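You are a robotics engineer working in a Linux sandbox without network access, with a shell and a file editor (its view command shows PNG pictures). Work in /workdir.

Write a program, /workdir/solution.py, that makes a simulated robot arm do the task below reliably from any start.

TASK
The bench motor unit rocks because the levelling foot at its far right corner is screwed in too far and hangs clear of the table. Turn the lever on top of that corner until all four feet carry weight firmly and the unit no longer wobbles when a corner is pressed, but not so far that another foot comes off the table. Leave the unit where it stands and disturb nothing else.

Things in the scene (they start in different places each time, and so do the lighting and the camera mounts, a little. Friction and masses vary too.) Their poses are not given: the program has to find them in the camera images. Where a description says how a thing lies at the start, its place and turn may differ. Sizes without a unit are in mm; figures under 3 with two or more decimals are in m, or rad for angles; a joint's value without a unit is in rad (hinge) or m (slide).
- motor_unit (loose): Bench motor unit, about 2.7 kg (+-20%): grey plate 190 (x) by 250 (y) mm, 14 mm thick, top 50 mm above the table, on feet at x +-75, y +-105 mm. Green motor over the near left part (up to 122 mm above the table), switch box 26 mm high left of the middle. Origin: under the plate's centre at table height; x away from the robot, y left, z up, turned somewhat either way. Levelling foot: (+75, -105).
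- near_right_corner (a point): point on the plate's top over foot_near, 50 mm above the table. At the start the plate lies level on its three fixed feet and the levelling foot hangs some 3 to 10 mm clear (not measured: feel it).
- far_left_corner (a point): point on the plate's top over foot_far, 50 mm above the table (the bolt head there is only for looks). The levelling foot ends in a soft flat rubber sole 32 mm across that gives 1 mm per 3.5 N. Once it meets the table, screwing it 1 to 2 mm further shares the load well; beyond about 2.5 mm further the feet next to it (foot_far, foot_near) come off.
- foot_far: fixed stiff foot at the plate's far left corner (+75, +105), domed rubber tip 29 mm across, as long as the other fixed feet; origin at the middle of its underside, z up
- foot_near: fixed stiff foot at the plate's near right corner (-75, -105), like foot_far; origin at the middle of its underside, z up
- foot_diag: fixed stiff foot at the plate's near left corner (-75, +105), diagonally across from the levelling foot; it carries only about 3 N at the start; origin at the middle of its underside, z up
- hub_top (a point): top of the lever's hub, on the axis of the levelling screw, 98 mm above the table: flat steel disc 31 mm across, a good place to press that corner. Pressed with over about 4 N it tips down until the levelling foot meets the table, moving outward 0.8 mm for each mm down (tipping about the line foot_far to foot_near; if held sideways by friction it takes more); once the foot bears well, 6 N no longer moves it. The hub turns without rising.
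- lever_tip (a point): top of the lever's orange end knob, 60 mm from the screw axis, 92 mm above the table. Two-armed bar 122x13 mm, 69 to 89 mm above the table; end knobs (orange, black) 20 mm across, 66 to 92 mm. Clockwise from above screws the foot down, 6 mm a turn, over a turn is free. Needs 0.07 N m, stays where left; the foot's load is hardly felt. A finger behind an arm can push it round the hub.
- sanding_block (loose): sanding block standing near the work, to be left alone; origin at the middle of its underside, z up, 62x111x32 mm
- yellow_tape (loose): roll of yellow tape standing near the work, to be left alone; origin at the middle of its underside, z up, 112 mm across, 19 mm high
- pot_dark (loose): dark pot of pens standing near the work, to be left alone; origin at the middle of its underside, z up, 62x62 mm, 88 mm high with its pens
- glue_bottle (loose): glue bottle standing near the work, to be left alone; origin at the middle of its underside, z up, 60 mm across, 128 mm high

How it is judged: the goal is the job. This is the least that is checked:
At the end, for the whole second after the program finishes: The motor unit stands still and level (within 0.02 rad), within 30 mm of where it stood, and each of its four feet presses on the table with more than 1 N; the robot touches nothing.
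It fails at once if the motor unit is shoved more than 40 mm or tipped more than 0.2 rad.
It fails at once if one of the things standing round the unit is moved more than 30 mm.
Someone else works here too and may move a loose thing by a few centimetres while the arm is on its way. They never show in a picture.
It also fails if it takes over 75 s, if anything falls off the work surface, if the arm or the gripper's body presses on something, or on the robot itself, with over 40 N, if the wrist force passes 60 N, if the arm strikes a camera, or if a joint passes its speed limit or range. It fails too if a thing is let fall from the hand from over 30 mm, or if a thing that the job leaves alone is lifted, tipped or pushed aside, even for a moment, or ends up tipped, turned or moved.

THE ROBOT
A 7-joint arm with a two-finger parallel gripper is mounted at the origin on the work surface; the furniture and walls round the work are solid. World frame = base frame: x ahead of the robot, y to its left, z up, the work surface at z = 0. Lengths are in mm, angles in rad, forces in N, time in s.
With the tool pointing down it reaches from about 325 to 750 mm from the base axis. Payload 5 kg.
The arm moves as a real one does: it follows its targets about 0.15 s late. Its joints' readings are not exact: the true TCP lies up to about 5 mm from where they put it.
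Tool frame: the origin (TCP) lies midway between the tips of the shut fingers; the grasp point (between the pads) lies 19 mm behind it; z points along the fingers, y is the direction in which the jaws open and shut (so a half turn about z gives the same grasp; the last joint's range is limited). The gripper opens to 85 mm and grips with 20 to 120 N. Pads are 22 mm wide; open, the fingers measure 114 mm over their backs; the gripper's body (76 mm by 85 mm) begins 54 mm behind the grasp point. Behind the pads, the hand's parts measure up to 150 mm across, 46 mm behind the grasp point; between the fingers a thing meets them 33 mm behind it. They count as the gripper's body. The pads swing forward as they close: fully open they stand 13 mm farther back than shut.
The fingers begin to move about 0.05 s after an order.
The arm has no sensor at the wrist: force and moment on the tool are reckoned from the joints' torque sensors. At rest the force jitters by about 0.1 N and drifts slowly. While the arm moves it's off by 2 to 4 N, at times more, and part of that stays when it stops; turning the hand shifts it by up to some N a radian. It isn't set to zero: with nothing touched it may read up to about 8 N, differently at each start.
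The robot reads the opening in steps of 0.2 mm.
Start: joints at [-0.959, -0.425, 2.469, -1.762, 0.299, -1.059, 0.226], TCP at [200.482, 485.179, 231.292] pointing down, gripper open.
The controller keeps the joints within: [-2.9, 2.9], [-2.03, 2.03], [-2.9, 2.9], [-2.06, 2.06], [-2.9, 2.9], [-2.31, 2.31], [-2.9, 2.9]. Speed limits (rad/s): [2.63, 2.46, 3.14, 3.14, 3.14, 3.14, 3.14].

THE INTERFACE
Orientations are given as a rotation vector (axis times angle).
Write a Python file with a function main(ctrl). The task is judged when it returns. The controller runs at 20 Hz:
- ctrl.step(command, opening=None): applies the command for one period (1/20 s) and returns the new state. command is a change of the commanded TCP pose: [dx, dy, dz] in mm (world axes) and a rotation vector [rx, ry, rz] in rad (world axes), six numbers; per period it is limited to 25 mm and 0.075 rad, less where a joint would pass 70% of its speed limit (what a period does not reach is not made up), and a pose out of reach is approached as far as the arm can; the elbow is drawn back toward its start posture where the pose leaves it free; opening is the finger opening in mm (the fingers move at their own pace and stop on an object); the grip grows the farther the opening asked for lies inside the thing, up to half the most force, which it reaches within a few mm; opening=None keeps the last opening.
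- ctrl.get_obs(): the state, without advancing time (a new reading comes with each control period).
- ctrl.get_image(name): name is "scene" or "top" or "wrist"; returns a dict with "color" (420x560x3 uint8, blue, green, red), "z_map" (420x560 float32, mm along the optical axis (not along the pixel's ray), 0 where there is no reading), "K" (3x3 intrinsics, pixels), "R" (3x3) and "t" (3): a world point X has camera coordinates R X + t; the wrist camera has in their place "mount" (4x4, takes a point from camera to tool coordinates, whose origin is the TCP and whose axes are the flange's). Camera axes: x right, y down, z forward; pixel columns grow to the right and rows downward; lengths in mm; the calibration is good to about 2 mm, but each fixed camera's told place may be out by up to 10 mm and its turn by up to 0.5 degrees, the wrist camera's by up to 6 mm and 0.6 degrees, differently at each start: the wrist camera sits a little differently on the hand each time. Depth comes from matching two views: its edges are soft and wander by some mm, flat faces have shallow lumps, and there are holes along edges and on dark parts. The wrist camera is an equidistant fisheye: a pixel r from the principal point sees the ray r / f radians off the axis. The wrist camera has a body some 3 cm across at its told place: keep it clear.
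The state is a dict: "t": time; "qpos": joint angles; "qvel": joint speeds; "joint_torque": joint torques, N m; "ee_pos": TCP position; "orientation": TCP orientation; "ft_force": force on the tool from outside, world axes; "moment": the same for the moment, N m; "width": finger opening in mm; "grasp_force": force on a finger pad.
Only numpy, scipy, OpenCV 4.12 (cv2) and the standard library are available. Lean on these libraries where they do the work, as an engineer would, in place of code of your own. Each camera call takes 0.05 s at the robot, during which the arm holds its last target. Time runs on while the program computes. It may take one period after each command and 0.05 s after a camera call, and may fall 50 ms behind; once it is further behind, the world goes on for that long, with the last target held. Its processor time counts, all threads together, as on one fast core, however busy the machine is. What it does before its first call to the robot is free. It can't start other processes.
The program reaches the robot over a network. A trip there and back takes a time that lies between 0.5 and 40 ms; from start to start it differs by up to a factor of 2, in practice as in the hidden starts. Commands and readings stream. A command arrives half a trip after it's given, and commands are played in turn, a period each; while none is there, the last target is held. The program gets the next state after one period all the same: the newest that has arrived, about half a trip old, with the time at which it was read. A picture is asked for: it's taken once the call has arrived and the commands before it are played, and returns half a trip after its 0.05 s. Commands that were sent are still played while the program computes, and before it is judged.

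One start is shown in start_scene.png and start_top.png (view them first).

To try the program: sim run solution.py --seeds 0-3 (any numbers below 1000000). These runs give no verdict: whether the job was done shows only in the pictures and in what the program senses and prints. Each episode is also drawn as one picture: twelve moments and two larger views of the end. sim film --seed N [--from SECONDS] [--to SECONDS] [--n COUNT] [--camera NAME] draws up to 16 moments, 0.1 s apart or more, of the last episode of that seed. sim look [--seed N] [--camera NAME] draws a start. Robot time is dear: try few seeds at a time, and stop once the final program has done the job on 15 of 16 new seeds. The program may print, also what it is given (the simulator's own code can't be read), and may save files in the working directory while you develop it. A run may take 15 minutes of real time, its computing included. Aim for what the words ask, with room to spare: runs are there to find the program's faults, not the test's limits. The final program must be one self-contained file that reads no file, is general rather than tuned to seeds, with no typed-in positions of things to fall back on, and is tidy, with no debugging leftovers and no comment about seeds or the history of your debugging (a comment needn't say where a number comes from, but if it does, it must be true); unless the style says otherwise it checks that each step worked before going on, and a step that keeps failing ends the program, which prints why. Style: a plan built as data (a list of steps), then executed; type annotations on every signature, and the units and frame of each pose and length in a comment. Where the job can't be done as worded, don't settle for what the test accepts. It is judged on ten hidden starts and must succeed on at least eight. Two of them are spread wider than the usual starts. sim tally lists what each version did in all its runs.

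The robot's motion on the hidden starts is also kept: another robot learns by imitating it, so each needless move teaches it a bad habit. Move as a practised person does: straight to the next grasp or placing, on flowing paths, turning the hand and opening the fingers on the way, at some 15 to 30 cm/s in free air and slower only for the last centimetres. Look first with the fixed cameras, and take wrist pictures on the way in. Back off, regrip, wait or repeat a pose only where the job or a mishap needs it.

View /workdir/start_scene.png

View /workdir/start_top.png

```bash
cd /workdir; ls -la; sim --help; sim run --help; sim look --help; sim film --help; nproc; python3 -c "import matplotlib; print('mpl')"
```

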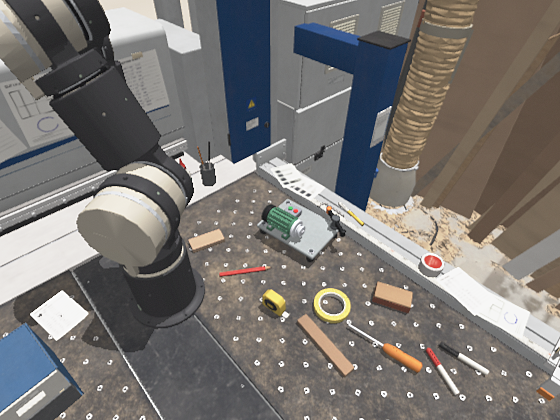

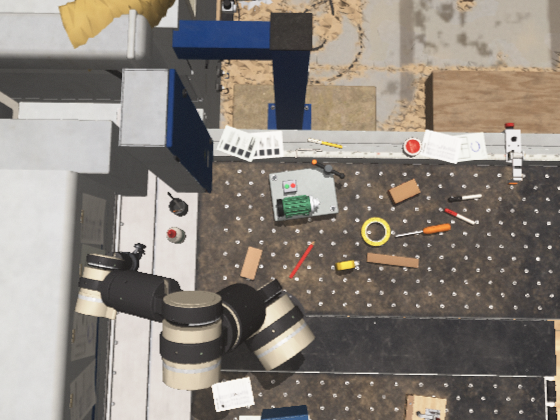

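```text
total 764
drwxr-xr-x  3 agent agent   4096 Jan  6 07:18 .
drwxr-xr-x 23 root  root    4096 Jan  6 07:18 ..
drwxr-xr-x  2 agent agent   4096 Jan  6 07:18 pics
-rw-r--r--  1 agent agent 399763 Jan  1  1970 start_scene.png
-rw-r--r--  1 agent agent 365029 Jan  1  1970 start_top.png
usage: sim [-h] {run,look,film,tally} ...

positional arguments:
  {run,look,film,tally}

options:
  -h, --help            show this help message and exit
usage: sim run [-h] [--seeds SEEDS] [--film] program

positional arguments:
  program

options:
  -h, --help     show this help message and exit
  --seeds SEEDS
  --film
usage: sim look [-h] [--seed SEED] [--camera CAMERA]

options:
  -h, --help       show this help message and exit
  --seed SEED
  --camera CAMERA
usage: sim film [-h] [--seed SEED] [--from START] [--to STOP] [--n N]
                [--camera CAMERA]

options:
  -h, --help       show this help message and exit
  --seed SEED
  --from START
  --to STOP
  --n N
  --camera CAMERA
4
Traceback (most recent call last):
  File "<string>", line 1, in <module>
    import matplotlib; print('mpl')
    ^^^^^^^^^^^^^^^^^
ModuleNotFoundError: No module named 'matplotlib'
```

```bash
cd /workdir; mkdir -p d; cat > cap.py <<'E'
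import pickle, numpy as np, os, glob
def main(ctrl):
    n=len(glob.glob('/workdir/d/cap*.pkl'))
    o=ctrl.get_obs()
    d={k:ctrl.get_image(k) for k in ('top','scene','wrist')}
    d['obs']=o
    print(o)
    for k in ('top','scene','wrist'):
        print({a:b for a,b in d[k].items() if a not in('color','z_map')})
    pickle.dump(d,open('d/cap%d.pkl'%n,'wb'))
E
sim run cap.py --seeds 0-0; ls d pics; sim tally
```

```bash
cd /workdir; for s in 1 2 3 4 5 6; do sim look --seed $s --camera top; done; ls pics
```

```text
seed 0: ran (1.51 s)
  peaks (forces smoothed over 0.04 s; joint_speed as a share of its limit): {'wrist_N': 0.03, 'joint_speed': 0.0}
  printed:
    {'t': 0.0, 'qpos': array([-0.95939995, -0.42488368,  2.46955787, -1.76270283,  0.29894754,
           -1.05871046,  0.22581201]), 'qvel': array([-0.00290021, -0.0012532 , -0.00185286, -0.0003376 ,  0.00121784,
            0.0051837 ,  0.00076301]), 'joint_torque': array([  0.65173303,  61.14818882, -10.82610387,  23.46926221,
            -0.98103388,  -0.96007902,  -0.14907957]), 'ee_pos': array([200.42239434, 484.96685555, 231.1624004 ]), 'orientation': array([ 2.61110273e+00,  1.74630583e+00, -5.69763247e-04]), 'ft_force': array([ 2.14953641,  2.55179986, -4.17350014]), 'moment': array([ 0.30466644, -0.52688929, -0.16631653]), 'grasp_force': 0.0, 'width': 85.43599999999999}
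    {'K': array([[575.8838601 ,   0.        , 280.92721184],
           [  0.        , 575.8838601 , 210.28269005],
           [  0.        ,   0.        ,   1.        ]]), 'R': array([[-1.95898204e-04, -9.99999458e-01,  1.02257724e-03],
           [-9.92456732e-01,  6.90572665e-05, -1.22595396e-01],
           [ 1.22595259e-01, -1.03887989e-03, -9.92456207e-01]]), 't': array([  -8.43942117,  453.6568455 , 2213.9813175 ])}
    {'K': array([[347.1218303 ,   0.        , 273.7425599 ],
           [  0.        , 347.1218303 , 213.90556557],
           [  0.        ,   0.        ,   1.        ]]), 'R': array([[ 0.73543944, -0.67701455, -0.02793067],
           [-0.47963993, -0.4910303 , -0.72721028],
           [ 0.47861713,  0.54821579, -0.68584626]]), 't': array([-331.72652972,  245.16485214, 1102.77088522])}
    {'K': array([[358.23271549,   0.        , 275.73236301],
           [  0.        , 358.23271549, 212.15225586],
           [  0.        ,   0.        ,   1.        ]]), 'mount': array([[ 1.00862436e-04, -9.59445560e-01, -2.81893964e-01,
             7.06985362e+01],
           [ 9.99999897e-01, -2.80830576e-05,  4.53385339e-04,
             1.01439061e+01],
           [-4.42914995e-04, -2.81893980e-01,  9.59445458e-01,
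            -1.43386483e+02],
           [ 0.00000000e+00,  0.00000000e+00,  0.00000000e+00,
             1.00000000e+00]])}
1 run
d:
cap0.pkl

pics:
version 1, cap.py: 1 runs, on seeds 0; peak wrist force 0 N, highest fall 0 mm, largest shift of a thing to be left alone 1 mm
The program as it stands hasn't run.
```

```text
picture: /workdir/pics/look_1.png
picture: /workdir/pics/look_2.png
picture: /workdir/pics/look_3.png
picture: /workdir/pics/look_4.png
picture: /workdir/pics/look_5.png
picture: /workdir/pics/look_6.png
look_1.png
look_2.png
look_3.png
look_4.png
look_5.png
look_6.png
```

```bash
cd /workdir; python3 -c "
import cv2,numpy as np
im=[cv2.imread(f'pics/look_{i}.png') for i in range(1,7)]
print(im[0].shape)
cv2.imwrite('pics/all.png',np.vstack([np.hstack(im[:3]),np.hstack(im[3:])]))
import pickle
d=pickle.load(open('d/cap0.pkl','rb'))
rows=[]
for k in ('top','scene'):
    c=d[k];v,u=np.mgrid[:420,:560];K=c['K'];z=c['z_map']
    P=np.dstack([(u-K[0,2])/K[0,0]*z,(v-K[1,2])/K[1,1]*z,z]);W=(P-c['t'])@c['R']
    h=cv2.applyColorMap(np.clip((W[...,2]+10)*255/140,0,255).astype('u1'),cv2.COLORMAP_TURBO);h[z==0]=0
    print(-c['R'].T@c['t'])
    s=(slice(130,270),slice(230,400)) if k=='top' else (slice(160,300),slice(220,390))
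    rows.append(np.hstack([cv2.resize(x[s],None,fx=4,fy=4,interpolation=cv2.INTER_NEAREST) for x in (c['color'],h)]))
cv2.imwrite('pics/z.png',np.vstack(rows))
"
```

View /workdir/pics/all.png

View /workdir/pics/z.png

```text
(420, 560, 3)
[ 178.80952433   -6.17068423 2252.90437174]
[-166.24941225 -708.75672404  925.35234347]
```

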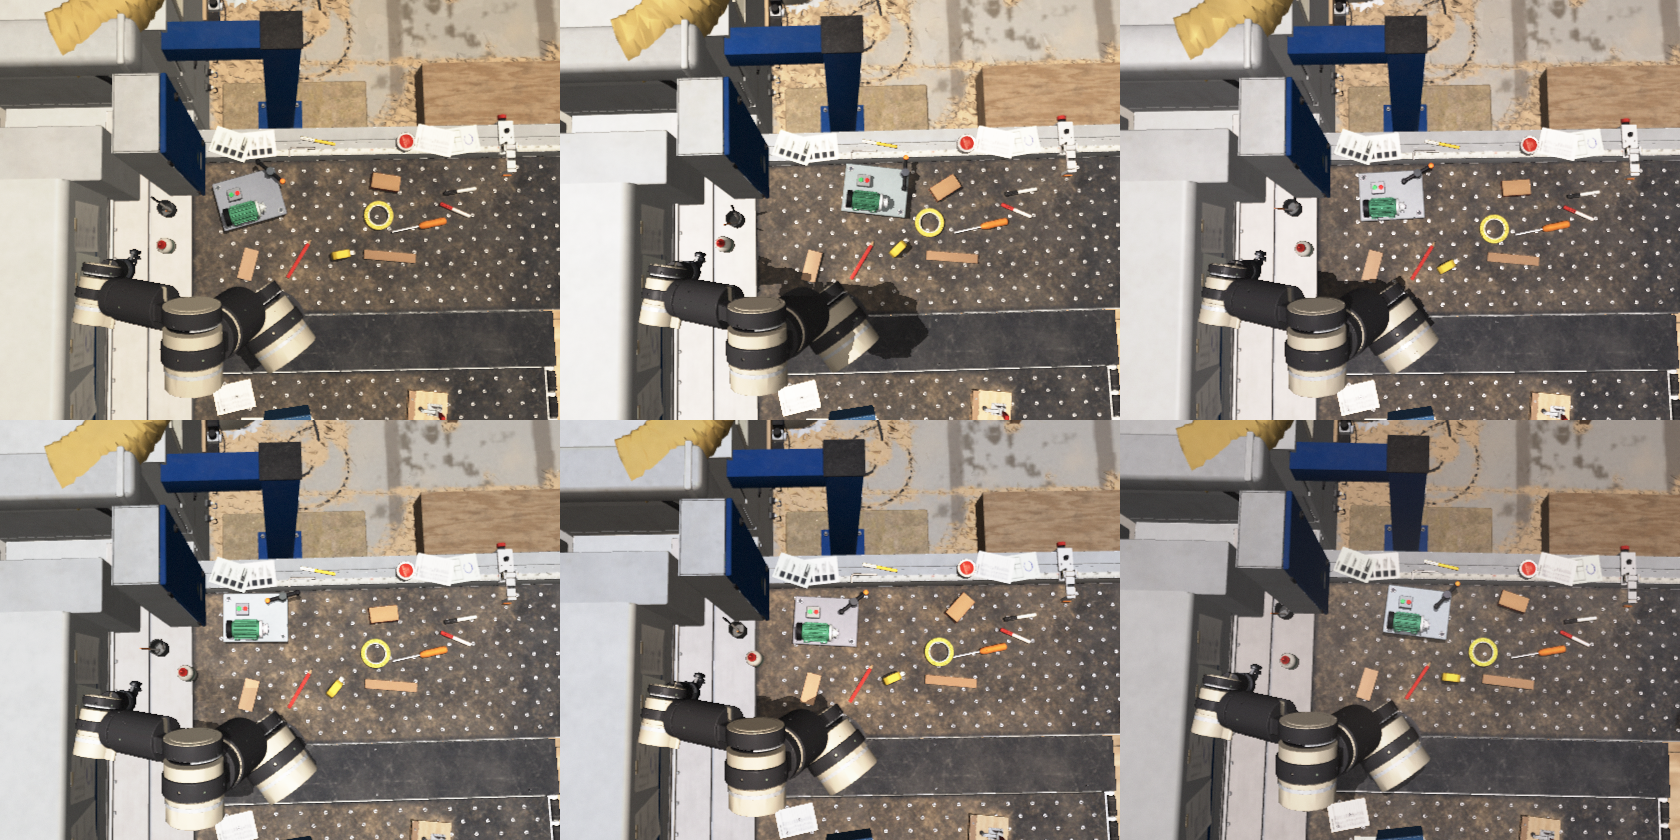

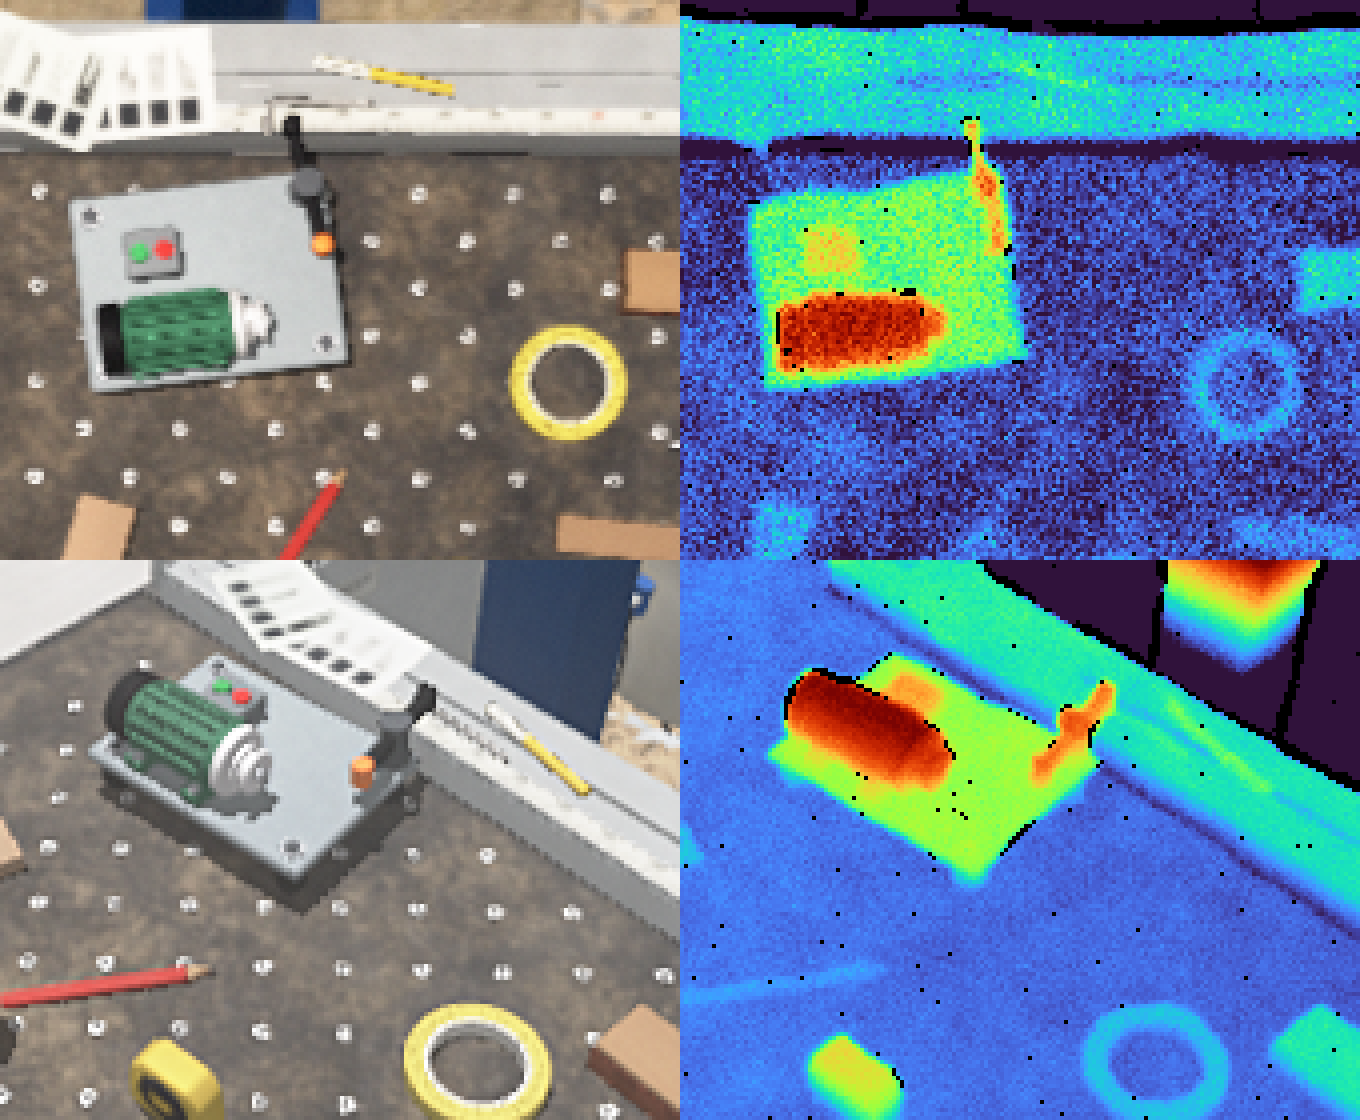

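```bash
cd /workdir; cat > t1.py <<'E'
import cv2,numpy as np,pickle
d=pickle.load(open('d/cap0.pkl','rb'))
H=np.zeros((700,800))-100
for k in ('top','scene'):
    c=d[k];v,u=np.mgrid[:420,:560];K=c['K'];z=c['z_map']
    P=np.dstack([(u-K[0,2])/K[0,0]*z,(v-K[1,2])/K[1,1]*z,z]);W=((P-c['t'])@c['R'])[z>0]
    r=((1100-W[:,0])/2).astype(int);q=((800-W[:,1])/2).astype(int);m=(r>=0)&(r<700)&(q>=0)&(q<800)
    np.maximum.at(H,(r[m],q[m]),W[m,2])
H=cv2.dilate(H,np.ones((2,2)))
h=cv2.applyColorMap(np.clip(H*255/900,0,255).astype('u1'),cv2.COLORMAP_TURBO);h[H<-50]=0
for x in range(-200,1100,100): cv2.line(h,(0,(1100-x)//2),(800,(1100-x)//2),(120,120,120));cv2.putText(h,str(x),(0,(1100-x)//2),0,.4,(255,255,255))
for y in range(-700,800,100): cv2.line(h,((800-y)//2,0),((800-y)//2,700),(120,120,120));cv2.putText(h,str(y),((800-y)//2,12),0,.4,(255,255,255))
w=np.zeros((700,560,3),'u1');w[:420]=d['wrist']['color']
cv2.imwrite('pics/z.png',np.hstack([h,w]))
E
python3 t1.py
```

View /workdir/pics/z.png

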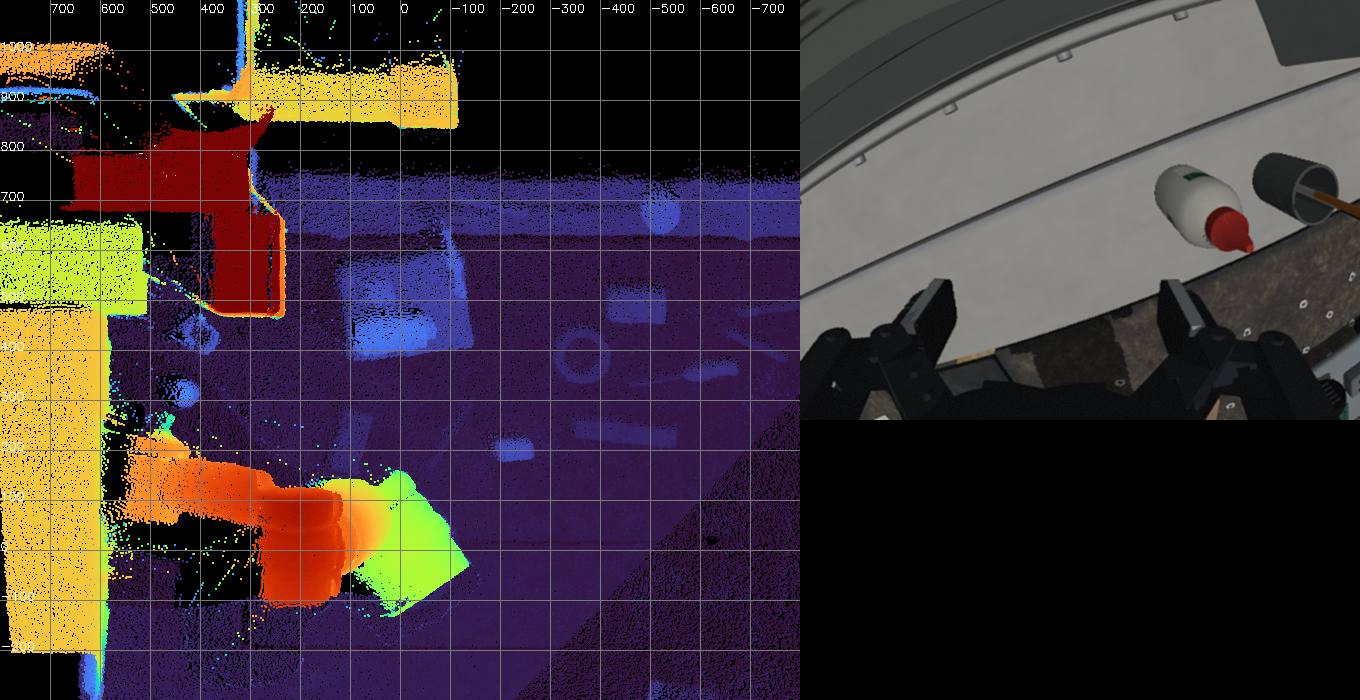

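```bash
cd /workdir; cat > t1.py <<'E'
import cv2,numpy as np,pickle
d=pickle.load(open('d/cap0.pkl','rb'))
A=[];C=[]
for k in ('top','scene'):
    c=d[k];v,u=np.mgrid[:420,:560];K=c['K'];z=c['z_map']
    P=np.dstack([(u-K[0,2])/K[0,0]*z,(v-K[1,2])/K[1,1]*z,z]);A.append(((P-c['t'])@c['R'])[z>0]);C.append(c['color'][z>0])
W=np.vstack(A);C=np.vstack(C)
out=[]
for ax,m in ((0,(W[:,1]>150)&(W[:,1]<560)),(1,(W[:,0]>420)&(W[:,0]<670)),(1,(W[:,0]>-100)&(W[:,0]<300))):
    im=np.full((600,550,3),(200,255,255),'u1')
    r=((1100-W[m,2])/2).astype(int);q=((W[m,ax]+200)/2).astype(int);g=(r>=0)&(r<599)&(q>=0)&(q<549)
    for a in (0,1):
      for b in (0,1): im[r[g]+a,q[g]+b]=C[m][g]
    for z in range(0,1100,100): cv2.line(im,(0,(1100-z)//2),(550,(1100-z)//2),(0,0,255));cv2.putText(im,str(z),(0,(1100-z)//2),0,.4,0)
    for y in range(-100,900,100): cv2.line(im,((y+200)//2,0),((y+200)//2,600),(0,0,255));cv2.putText(im,str(y),((y+200)//2,12),0,.4,0)
    out.append(im)
cv2.imwrite('pics/z.png',np.hstack(out))
E
python3 t1.py
```

View /workdir/pics/z.png

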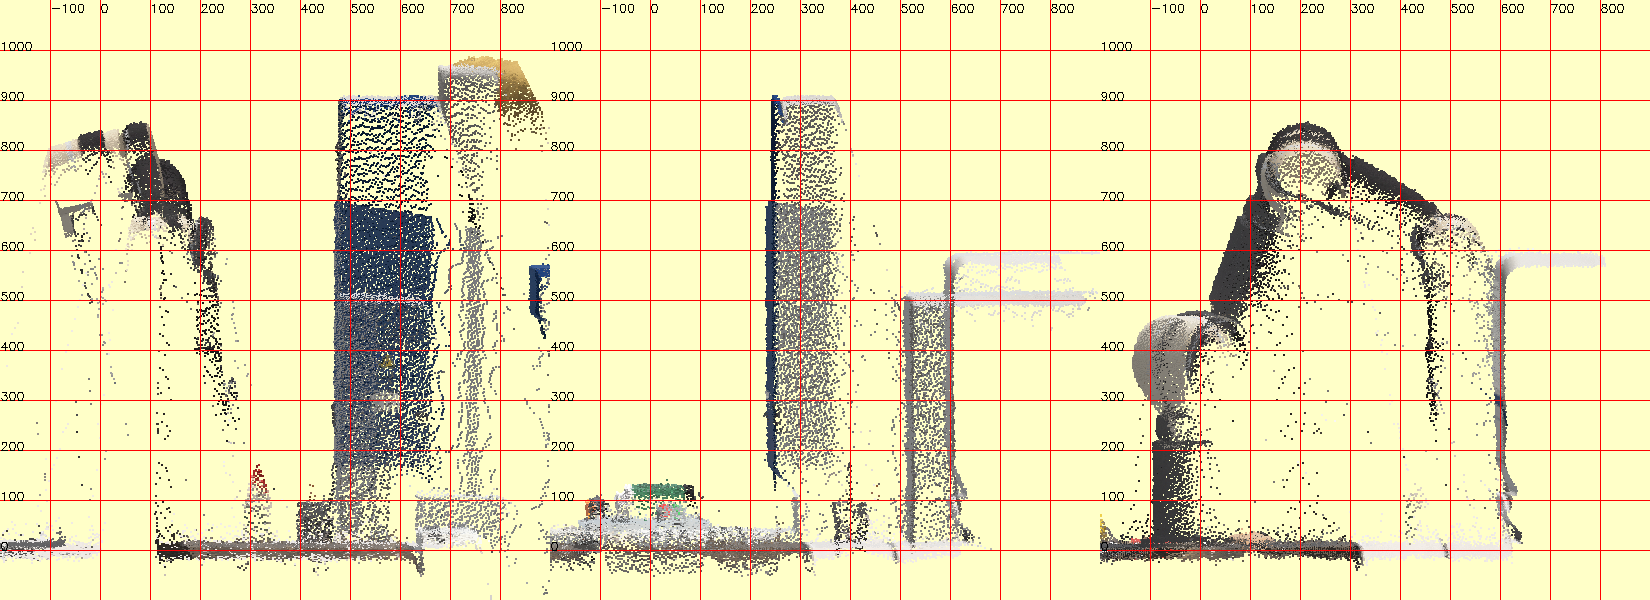

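```bash
cd /workdir; cat > lib.py <<'E'
import numpy as np, cv2
from scipy.spatial.transform import Rotation as Rot
def cloud(c):
    v,u=np.mgrid[:420,:560];K=c['K'];z=c['z_map']
    P=np.dstack([(u-K[0,2])/K[0,0]*z,(v-K[1,2])/K[1,1]*z,z]);return (P-c['t'])@c['R']
def find_unit(c):
    W=cloud(c);ok=c['z_map']>0
    hsv=cv2.cvtColor(c['color'],cv2.COLOR_BGR2HSV)
    green=(hsv[...,0]>55)&(hsv[...,0]<95)&(hsv[...,1]>70)&ok&(W[...,2]>60)&(W[...,2]<150)
    n,l,st,_=cv2.connectedComponentsWithStats(cv2.morphologyEx(green.astype('u1'),cv2.MORPH_CLOSE,np.ones((3,3))))
    m=np.median(W[(l==1+np.argmax(st[1:,4]))&green],axis=0)
    P=W[ok&(np.linalg.norm(W[...,:2]-m[:2],axis=2)<280)]
    tz=np.median(P[np.abs(P[:,2])<25,2]);h=P[:,2]-tz
    cell=4.;N=140;o=m[:2]-N*cell/2
    ij=((P[:,:2]-o)/cell).astype(int);G=np.zeros((N,N),'f4')
    np.add.at(G,(ij[:,0],ij[:,1]),np.where((h>36)&(h<140),1,-1))
    a=(np.mgrid[-45:46,-45:46]*cell).transpose(1,2,0);best=(-1e9,)
    for yaw in np.radians(np.arange(-45,46,1.5)):
        q=np.abs(a@np.array([[np.cos(yaw),-np.sin(yaw)],[np.sin(yaw),np.cos(yaw)]]))-[95,125]
        e=q.max(2);k=(np.clip(-e/cell,-1,1)*(e<20)).astype('f4')
        s=cv2.filter2D(G,-1,k,borderType=cv2.BORDER_CONSTANT);i=np.unravel_index(s.argmax(),s.shape)
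        if s[i]>best[0]:best=(s[i],o+(np.array(i)+.5)*cell,yaw)
    return best+(m,tz)
E
cat > ex1.py <<'E'
import sys;sys.path.insert(0,'/workdir')
import pickle,glob
E
cat lib.py >> ex1.py; cat >> ex1.py <<'E'
def main(ctrl):
    n=len(glob.glob('/workdir/d/ex*.pkl'));D={'log':[],'im':[]}
    top=ctrl.get_image('top');D['top']=top;D['scene']=ctrl.get_image('scene')
    s,c,yaw,m,tz=find_unit(top);print(s,c,yaw,m,tz)
    R2=np.array([[np.cos(yaw),-np.sin(yaw)],[np.sin(yaw),np.cos(yaw)]])
    hub=c+R2@[75,-105];print(hub)
    o=ctrl.get_obs();S={'p':o['ee_pos'].copy(),'R':Rot.from_rotvec(o['orientation'])}
    def go(p,R=None,op=None,tag=''):
        R=R or S['R'];o=ctrl.step(np.r_[p-S['p'],(R*S['R'].inv()).as_rotvec()],op);S['p']=np.array(p);S['R']=R
        D['log'].append((tag,S['p'].copy(),o));return o
    def pic():
        a=ctrl.get_obs();i=ctrl.get_image('wrist');D['im'].append((a,i,ctrl.get_obs()))
    def line(p,T,tag=''):
        p0=S['p'].copy();N=int(T*20)
        for i in range(1,N+1):
            u=i/N;go(p0+(p-p0)*(u*u*(3-2*u)),tag=tag)
    p0=S['p'].copy();p3=np.r_[hub,190];p1=np.array([290,130,231.]);p2=np.r_[330,hub[1]-20,231]
    y0=np.arctan2(*S['R'].apply([1,0,0])[1::-1]);N=80
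    for i in range(1,N+1):
        u=i/N;u=u*u*(3-2*u)
        go((1-u)**3*p0+3*u*(1-u)**2*p1+3*u*u*(1-u)*p2+u**3*p3,Rot.from_euler('xz',[np.pi,y0*(1-u)]),0,'fly')
        if i in(56,66):pic()
        if i in (25,35,45):D['top%d'%i]=ctrl.get_image('top')
    for i in range(10):go(p3)
    pic();print(S['p'],ctrl.get_obs())
    line(np.r_[hub,130],.6)
    for i in range(10):go(S['p'])
    pic();D['top2']=ctrl.get_image('top');D['scene2']=ctrl.get_image('scene')
    out=np.r_[R2@[.814,-.581]*.8,-1]
    for v in (.25,.5):
        line(np.r_[hub,112],.6)
        f=[];touch=False
        for i in range(200):
            o=go(S['p']+v*(out if touch else np.array([0,0,-1.])),tag='press%g'%v);f.append(o['ft_force'][2])
            if i>12 and f[-1]-np.median(f[8:13])>2:touch=True
            if i>12 and f[-1]-np.median(f[8:13])>14 or S['p'][2]<78:break
        for i in range(10):go(S['p'],tag='hold')
        pic()
        for i in range(int(16/v)):go(S['p']-v*out,tag='up')
    pickle.dump(D,open('d/ex%d.pkl'%n,'wb'))
E
sim run ex1.py --seeds 1-1; ls pics d
```

```text
seed 1: ran (25.31 s, 0.11 s of it while the program computed)
  peaks (forces smoothed over 0.04 s; joint_speed as a share of its limit): {'wrist_N': 2.26, 'joint_speed': 0.76}
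  printed:
    4732.9126 [461.52353057 114.64959583] 0.20943951023931956 [399.52353057 128.64959583 103.79192345] -8.305895001704483
    [556.71532816  27.53747456]
    [556.71532816  27.53747456 190.        ] {'t': 5.2083, 'qpos': array([-2.05691025, -1.1208185 ,  1.79109323, -1.57871627,  1.10675608,
           -1.38073447, -0.42045731]), 'qvel': array([ 0.03619167,  0.22646697,  0.24241143, -0.04132991, -0.22915678,
            0.20245777,  0.14410238]), 'joint_torque': array([  5.1332933 ,  71.54666204, -30.98612353,  11.04762568,
            -1.40431217,   0.73350816,  -0.16904423]), 'ee_pos': array([550.49024077,  45.17668161, 189.30631244]), 'orientation': array([ 3.14058503,  0.03943171, -0.02015992]), 'ft_force': array([-2.77203213, -2.85420072,  0.36421632]), 'moment': array([-0.09352483,  0.0249777 , -0.27024734]), 'grasp_force': 0.0, 'width': 0.0}
seed 1 drawn, picture: /workdir/pics/film_2_1.png
1 run
d:
cap0.pkl
ex0.pkl

pics:
all.png
film_2_1.png
look_1.png
look_2.png
look_3.png
look_4.png
look_5.png
look_6.png
z.png
```

View /workdir/pics/film_2_1.png

```bash
cd /workdir; cat > t2.py <<'E'
import cv2,numpy as np,pickle,sys
np.set_printoptions(precision=2,suppress=True,linewidth=200)
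D=pickle.load(open(sys.argv[1],'rb'))
ims=[D[k]['color'] for k in('top25','top35','top45','top2','scene2')]+[i[1]['color'] for i in D['im']][:4]
cv2.imwrite('pics/z.png',np.vstack([np.hstack(ims[i:i+3]) for i in (0,3,6)]))
for t,p,o in D['log'][:120:4]:print(t,round(o['t'],2),p,o['ee_pos'],o['qpos'],o['ft_force'])
E
python3 t2.py d/ex0.pkl
```

View /workdir/pics/z.png

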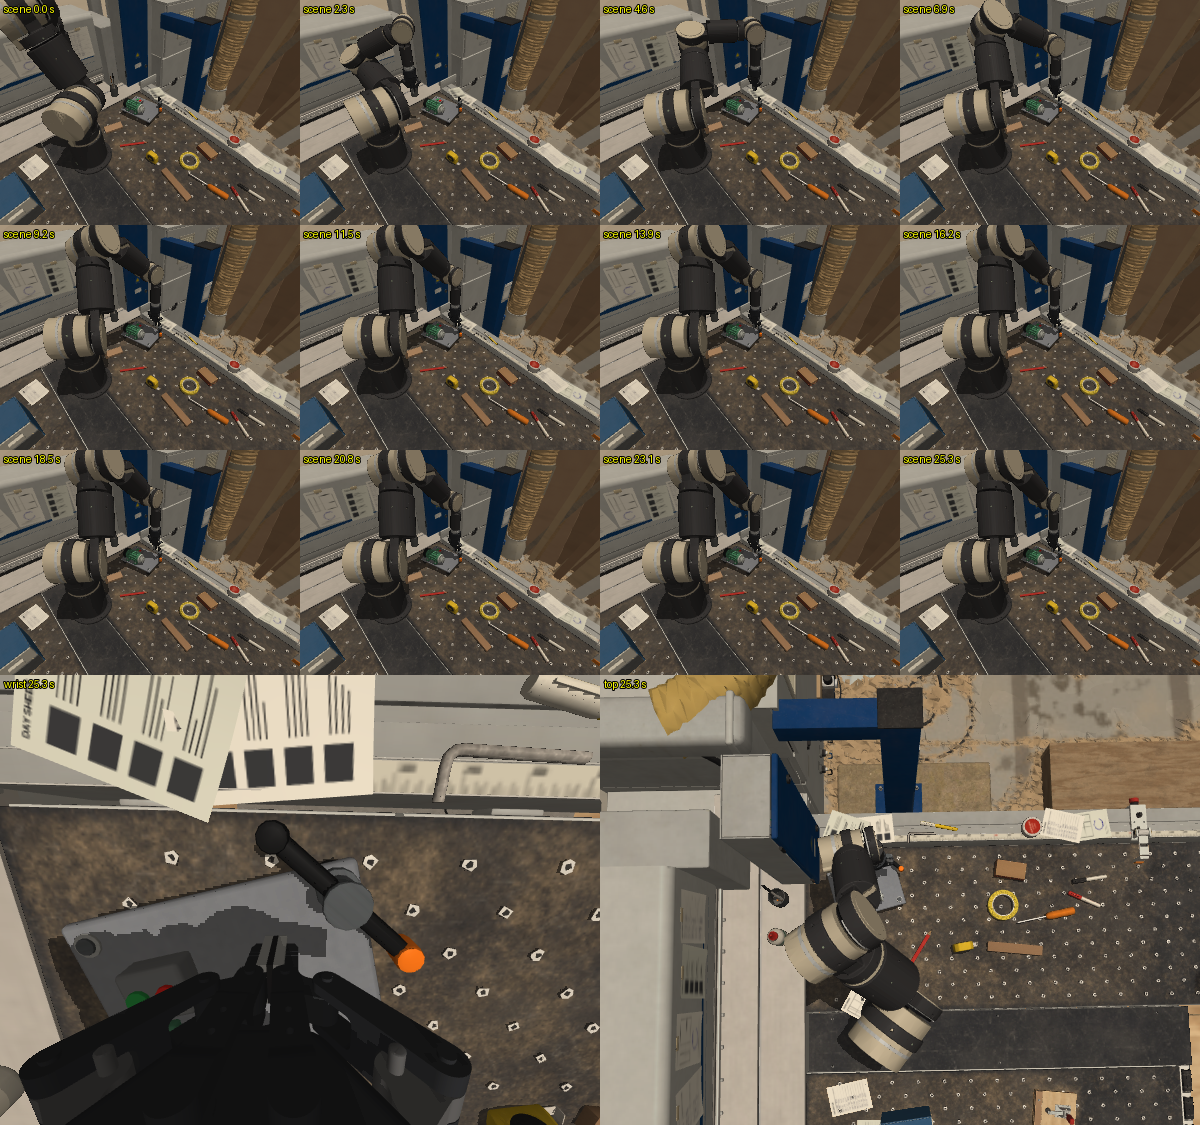

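```text
fly 0.29 [200.55 484.48 231.16] [200.42 484.98 231.17] [-0.96 -0.42  2.47 -1.76  0.3  -1.06  0.23] [-0.07 -3.57 -1.15]
fly 0.49 [203.43 473.1  231.16] [201.28 482.45 230.62] [-0.96 -0.42  2.47 -1.77  0.3  -1.06  0.23] [-0.05 -2.17 -0.92]
fly 0.69 [209.69 448.43 231.15] [205.56 467.92 230.46] [-0.93 -0.39  2.44 -1.82  0.28 -1.04  0.24] [-0.03 -2.29 -1.78]
fly 0.89 [218.75 413.2  231.12] [212.35 441.62 231.22] [-0.88 -0.32  2.4  -1.9   0.25 -1.02  0.28] [-0.02 -1.25 -0.94]
fly 1.09 [230.03 370.44 231.05] [222.15 404.83 231.75] [-0.77 -0.2   2.28 -2.02  0.19 -1.    0.32] [ 0.49 -3.35 -1.01]
fly 1.29 [243.1  323.2  230.89] [219.46 373.42 231.37] [-0.64 -0.29  1.94 -2.06  0.4  -1.    0.04] [-0.31 -1.45 -0.04]
fly 1.49 [257.7  274.38 230.56] [236.33 325.31 230.52] [-0.75 -0.65  1.71 -2.06  0.73 -1.13 -0.38] [-0.29 -2.98 -0.15]
fly 1.77 [273.78 226.55 229.96] [253.69 278.35 229.45] [-0.99 -1.03  1.49 -2.06  1.03 -1.4  -0.8 ] [-1.57 -1.73 -2.36]
fly 1.98 [291.48 181.83 228.96] [268.65 238.6  233.53] [-1.26 -1.31  1.27 -2.06  1.19 -1.71 -1.09] [-0.64 -1.78 -0.19]
fly 2.25 [311.06 141.85 227.44] [297.74 174.47 224.89] [-1.6  -1.54  1.08 -2.06  1.26 -1.97 -1.31] [ 0.57 -2.38 -1.09]
fly 2.45 [332.79 107.68 225.3 ] [309.94 153.25 227.11] [-1.7  -1.55  1.06 -2.06  1.28 -2.   -1.36] [-1.12 -2.   -1.47]
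fly 2.65 [356.84  79.9  222.45] [330.05 121.07 224.62] [-1.8  -1.54  1.08 -2.05  1.29 -1.98 -1.36] [-1.72 -3.14 -0.8 ]
fly 2.92 [383.19  58.56 218.9 ] [356.23  93.35 221.79] [-1.89 -1.53  1.12 -2.02  1.31 -1.96 -1.32] [-3.11 -2.89 -1.82]
fly 3.12 [411.49  43.3  214.71] [381.38  75.53 218.18] [-1.96 -1.53  1.15 -1.97  1.35 -1.94 -1.25] [-1.72 -2.41 -1.6 ]
fly 3.4 [440.99  33.41 210.04] [419.59  55.72 212.26] [-2.04 -1.53  1.19 -1.88  1.4  -1.92 -1.12] [-2.21 -3.59 -0.34]
fly 3.6 [470.52  27.92 205.14] [440.21  49.56 208.41] [-2.06 -1.52  1.22 -1.83  1.41 -1.89 -1.04] [-1.83 -2.92 -1.44]
fly 3.8 [498.53  25.71 200.34] [468.79  44.99 203.08] [-2.07 -1.48  1.3  -1.76  1.41 -1.82 -0.91] [-3.07 -1.61 -2.07]
fly 4.08 [523.13  25.59 196.02] [499.51  45.59 199.99] [-2.08 -1.4   1.41 -1.69  1.38 -1.72 -0.77] [-3.87 -1.42 -1.95]
fly 4.28 [542.26  26.44 192.6 ] [519.85  44.47 194.38] [-2.08 -1.36  1.49 -1.63  1.35 -1.65 -0.67] [-3.15 -2.75 -0.99]
fly 4.47 [553.93  27.3  190.5 ] [537.66  45.56 192.04] [-2.09 -1.31  1.57 -1.59  1.3  -1.58 -0.58] [-3.77 -4.33 -1.69]
 4.67 [556.72  27.54 190.  ] [547.82  45.3  190.16] [-2.09 -1.26  1.64 -1.56  1.25 -1.52 -0.52] [-3.59 -2.91 -0.79]
 4.88 [556.72  27.54 190.  ] [550.67  45.55 189.83] [-2.07 -1.2   1.7  -1.56  1.19 -1.46 -0.48] [-3.   -2.81 -0.11]
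 5.08 [556.72  27.54 190.  ] [550.53  45.65 189.53] [-2.06 -1.15  1.76 -1.57  1.14 -1.41 -0.44] [-3.17 -3.18 -0.23]
 5.36 [556.72  27.54 180.62] [550.92  45.53 189.67] [-2.05 -1.1   1.81 -1.58  1.08 -1.36 -0.41] [-2.98 -2.72  0.54]
 5.56 [556.72  27.54 152.57] [550.84  44.24 173.65] [-2.05 -1.08  1.88 -1.61  1.06 -1.3  -0.39] [-2.52 -2.81 -0.09]
 5.76 [556.72  27.54 131.18] [550.28  45.78 146.56] [-2.05 -1.07  1.96 -1.64  1.05 -1.21 -0.38] [-2.21 -3.59  0.04]
 5.96 [556.72  27.54 130.  ] [549.15  44.5  128.88] [-2.06 -1.06  2.02 -1.66  1.03 -1.15 -0.36] [-3.98 -2.21 -1.03]
 6.16 [556.72  27.54 130.  ] [550.72  44.99 129.64] [-2.06 -1.02  2.06 -1.66  0.99 -1.12 -0.33] [-4.23 -2.56 -1.36]
 6.58 [556.72  27.54 129.65] [550.73  45.42 129.76] [-2.07 -0.97  2.12 -1.67  0.93 -1.07 -0.28] [-3.4  -2.16 -1.41]
 6.78 [556.72  27.54 123.23] [550.38  43.55 126.31] [-2.07 -0.97  2.14 -1.68  0.92 -1.06 -0.27] [-2.92 -2.63 -0.3 ]
```

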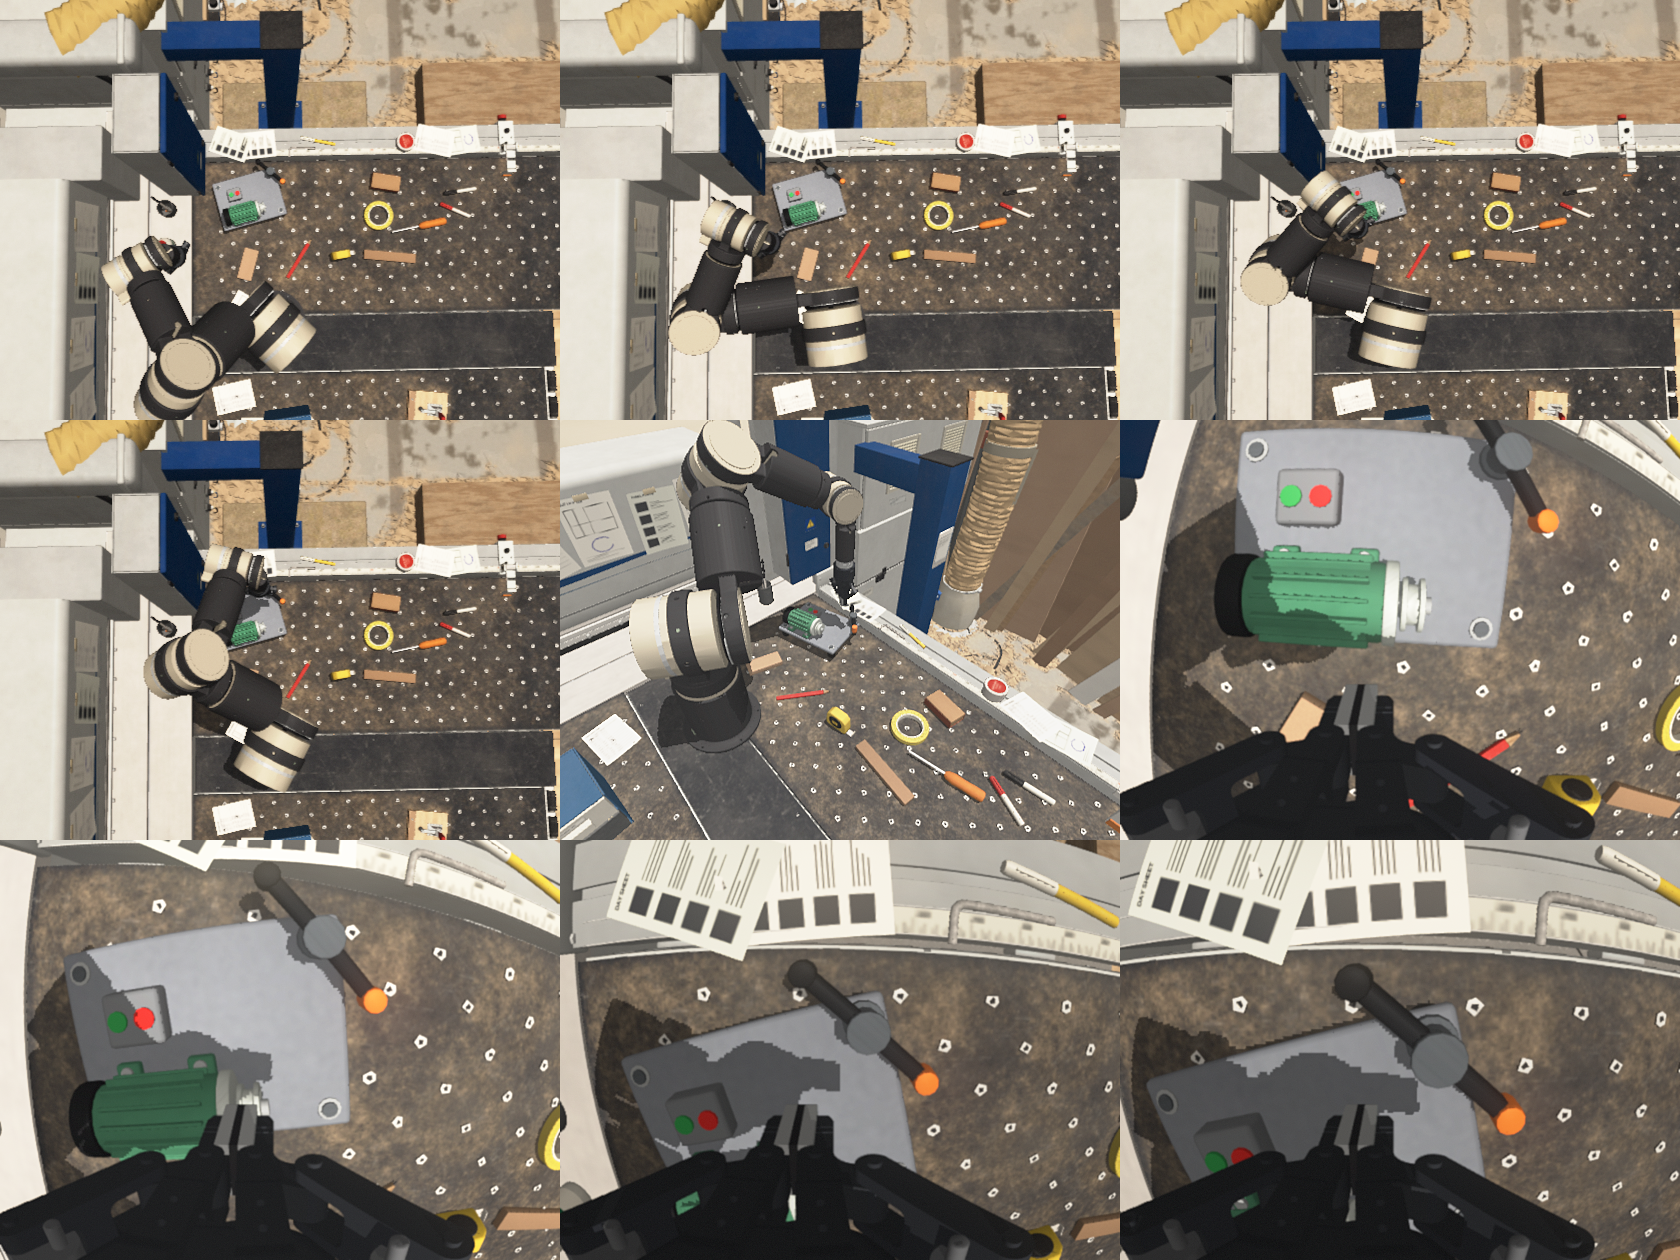

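```bash
cd /workdir; cat > fk.py <<'E'
import numpy as np,pickle,itertools
from scipy.spatial.transform import Rotation as Rot
from scipy.optimize import least_squares
np.set_printoptions(precision=2,suppress=True,linewidth=200)
D=pickle.load(open('d/ex0.pkl','rb'))
L=[o for _,_,o in D['log'][:140:2]]
Q=np.array([o['qpos'] for o in L]);P=np.array([o['ee_pos'] for o in L]);R=Rot.from_rotvec([o['orientation'] for o in L])
def chain(ax,Q):
    r=Rot.identity(len(Q));out=[]
    for i in range(7):r=r*Rot.from_rotvec(Q[:,i,None]*ax[i]);out.append(r)
    return out
res=[]
for b in ([0,1,0],[1,0,0]):
  for s in itertools.product([1,-1],repeat=7):
    ax=[np.array([0,0,1.] if i%2==0 else b,float)*s[i] for i in range(7)]
    E=chain(ax,Q)[-1].inv()*R;res.append(((E*E.mean().inv()).magnitude().max(),b,s,E.mean().as_rotvec()))
res.sort(key=lambda r:r[0]);print(*res[:5],sep='\n')
for _,b,s,_ in res[:4]:
  ax=[np.array([0,0,1.] if i%2==0 else b,float)*s[i] for i in range(7)]
  C=chain(ax,Q)
  A=np.concatenate([c.as_matrix() for c in C],axis=2).reshape(-1,21)
  x=np.linalg.lstsq(A,P.ravel(),rcond=1e-7)[0];print(x.reshape(7,3),np.abs(A@x-P.ravel()).max())
E
python3 fk.py
```

```text
(np.float64(1.8376540591826003e-15), [0, 1, 0], (1, 1, 1, -1, 1, -1, 1), array([-0.  ,  0.  , -3.14]))
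(np.float64(0.08740298868058687), [1, 0, 0], (1, -1, 1, 1, 1, 1, 1), array([ 0.01, -0.01,  0.  ]))
(np.float64(0.08740298868058784), [1, 0, 0], (1, 1, 1, -1, 1, -1, 1), array([-0.01, -0.01,  0.  ]))
(np.float64(0.12362120195169057), [0, 1, 0], (1, -1, 1, 1, 1, 1, 1), array([-0.04,  0.  , -3.14]))
(np.float64(0.8312790270756896), [1, 0, 0], (1, -1, 1, -1, -1, 1, -1), array([ 2.99, -0.45, -0.06]))
[[  0.    55.25 362.65]
 [  0.    55.25 210.59]
 [  0.   -47.83 210.59]
 [ -0.   -47.84 170.11]
 [  0.   -34.6  170.12]
 [  0.   -34.6  186.45]
 [  0.     0.   186.45]] 9.663381206337363e-13
[[-146.3    24.57  389.19]
 [-146.3    91.53  197.96]
 [ -86.08  128.49  197.96]
 [ -86.08  315.16   53.49]
 [  48.73 -292.22   53.49]
 [  48.73  243.88  214.61]
 [ 388.53  219.07  214.61]] 33.56518600140231
[[-135.3  -106.    559.64]
 [-135.3   163.88  -75.93]
 [ -77.01  -46.43  -75.93]
 [ -77.01  430.91   70.34]
 [  31.43 -135.63   70.34]
 [  31.43  -58.21  162.26]
 [ 283.47  -20.4   162.26]] 43.50317284752512
[[-130.57   44.25  586.18]
 [  72.36   44.25  -88.56]
 [-174.91  -56.91  -88.56]
 [ 115.76  -56.91  -46.29]
 [ 156.59  -17.3   -46.29]
 [-302.09  -17.3   190.42]
 [-239.47  105.06  190.42]] 35.333433257308485
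```

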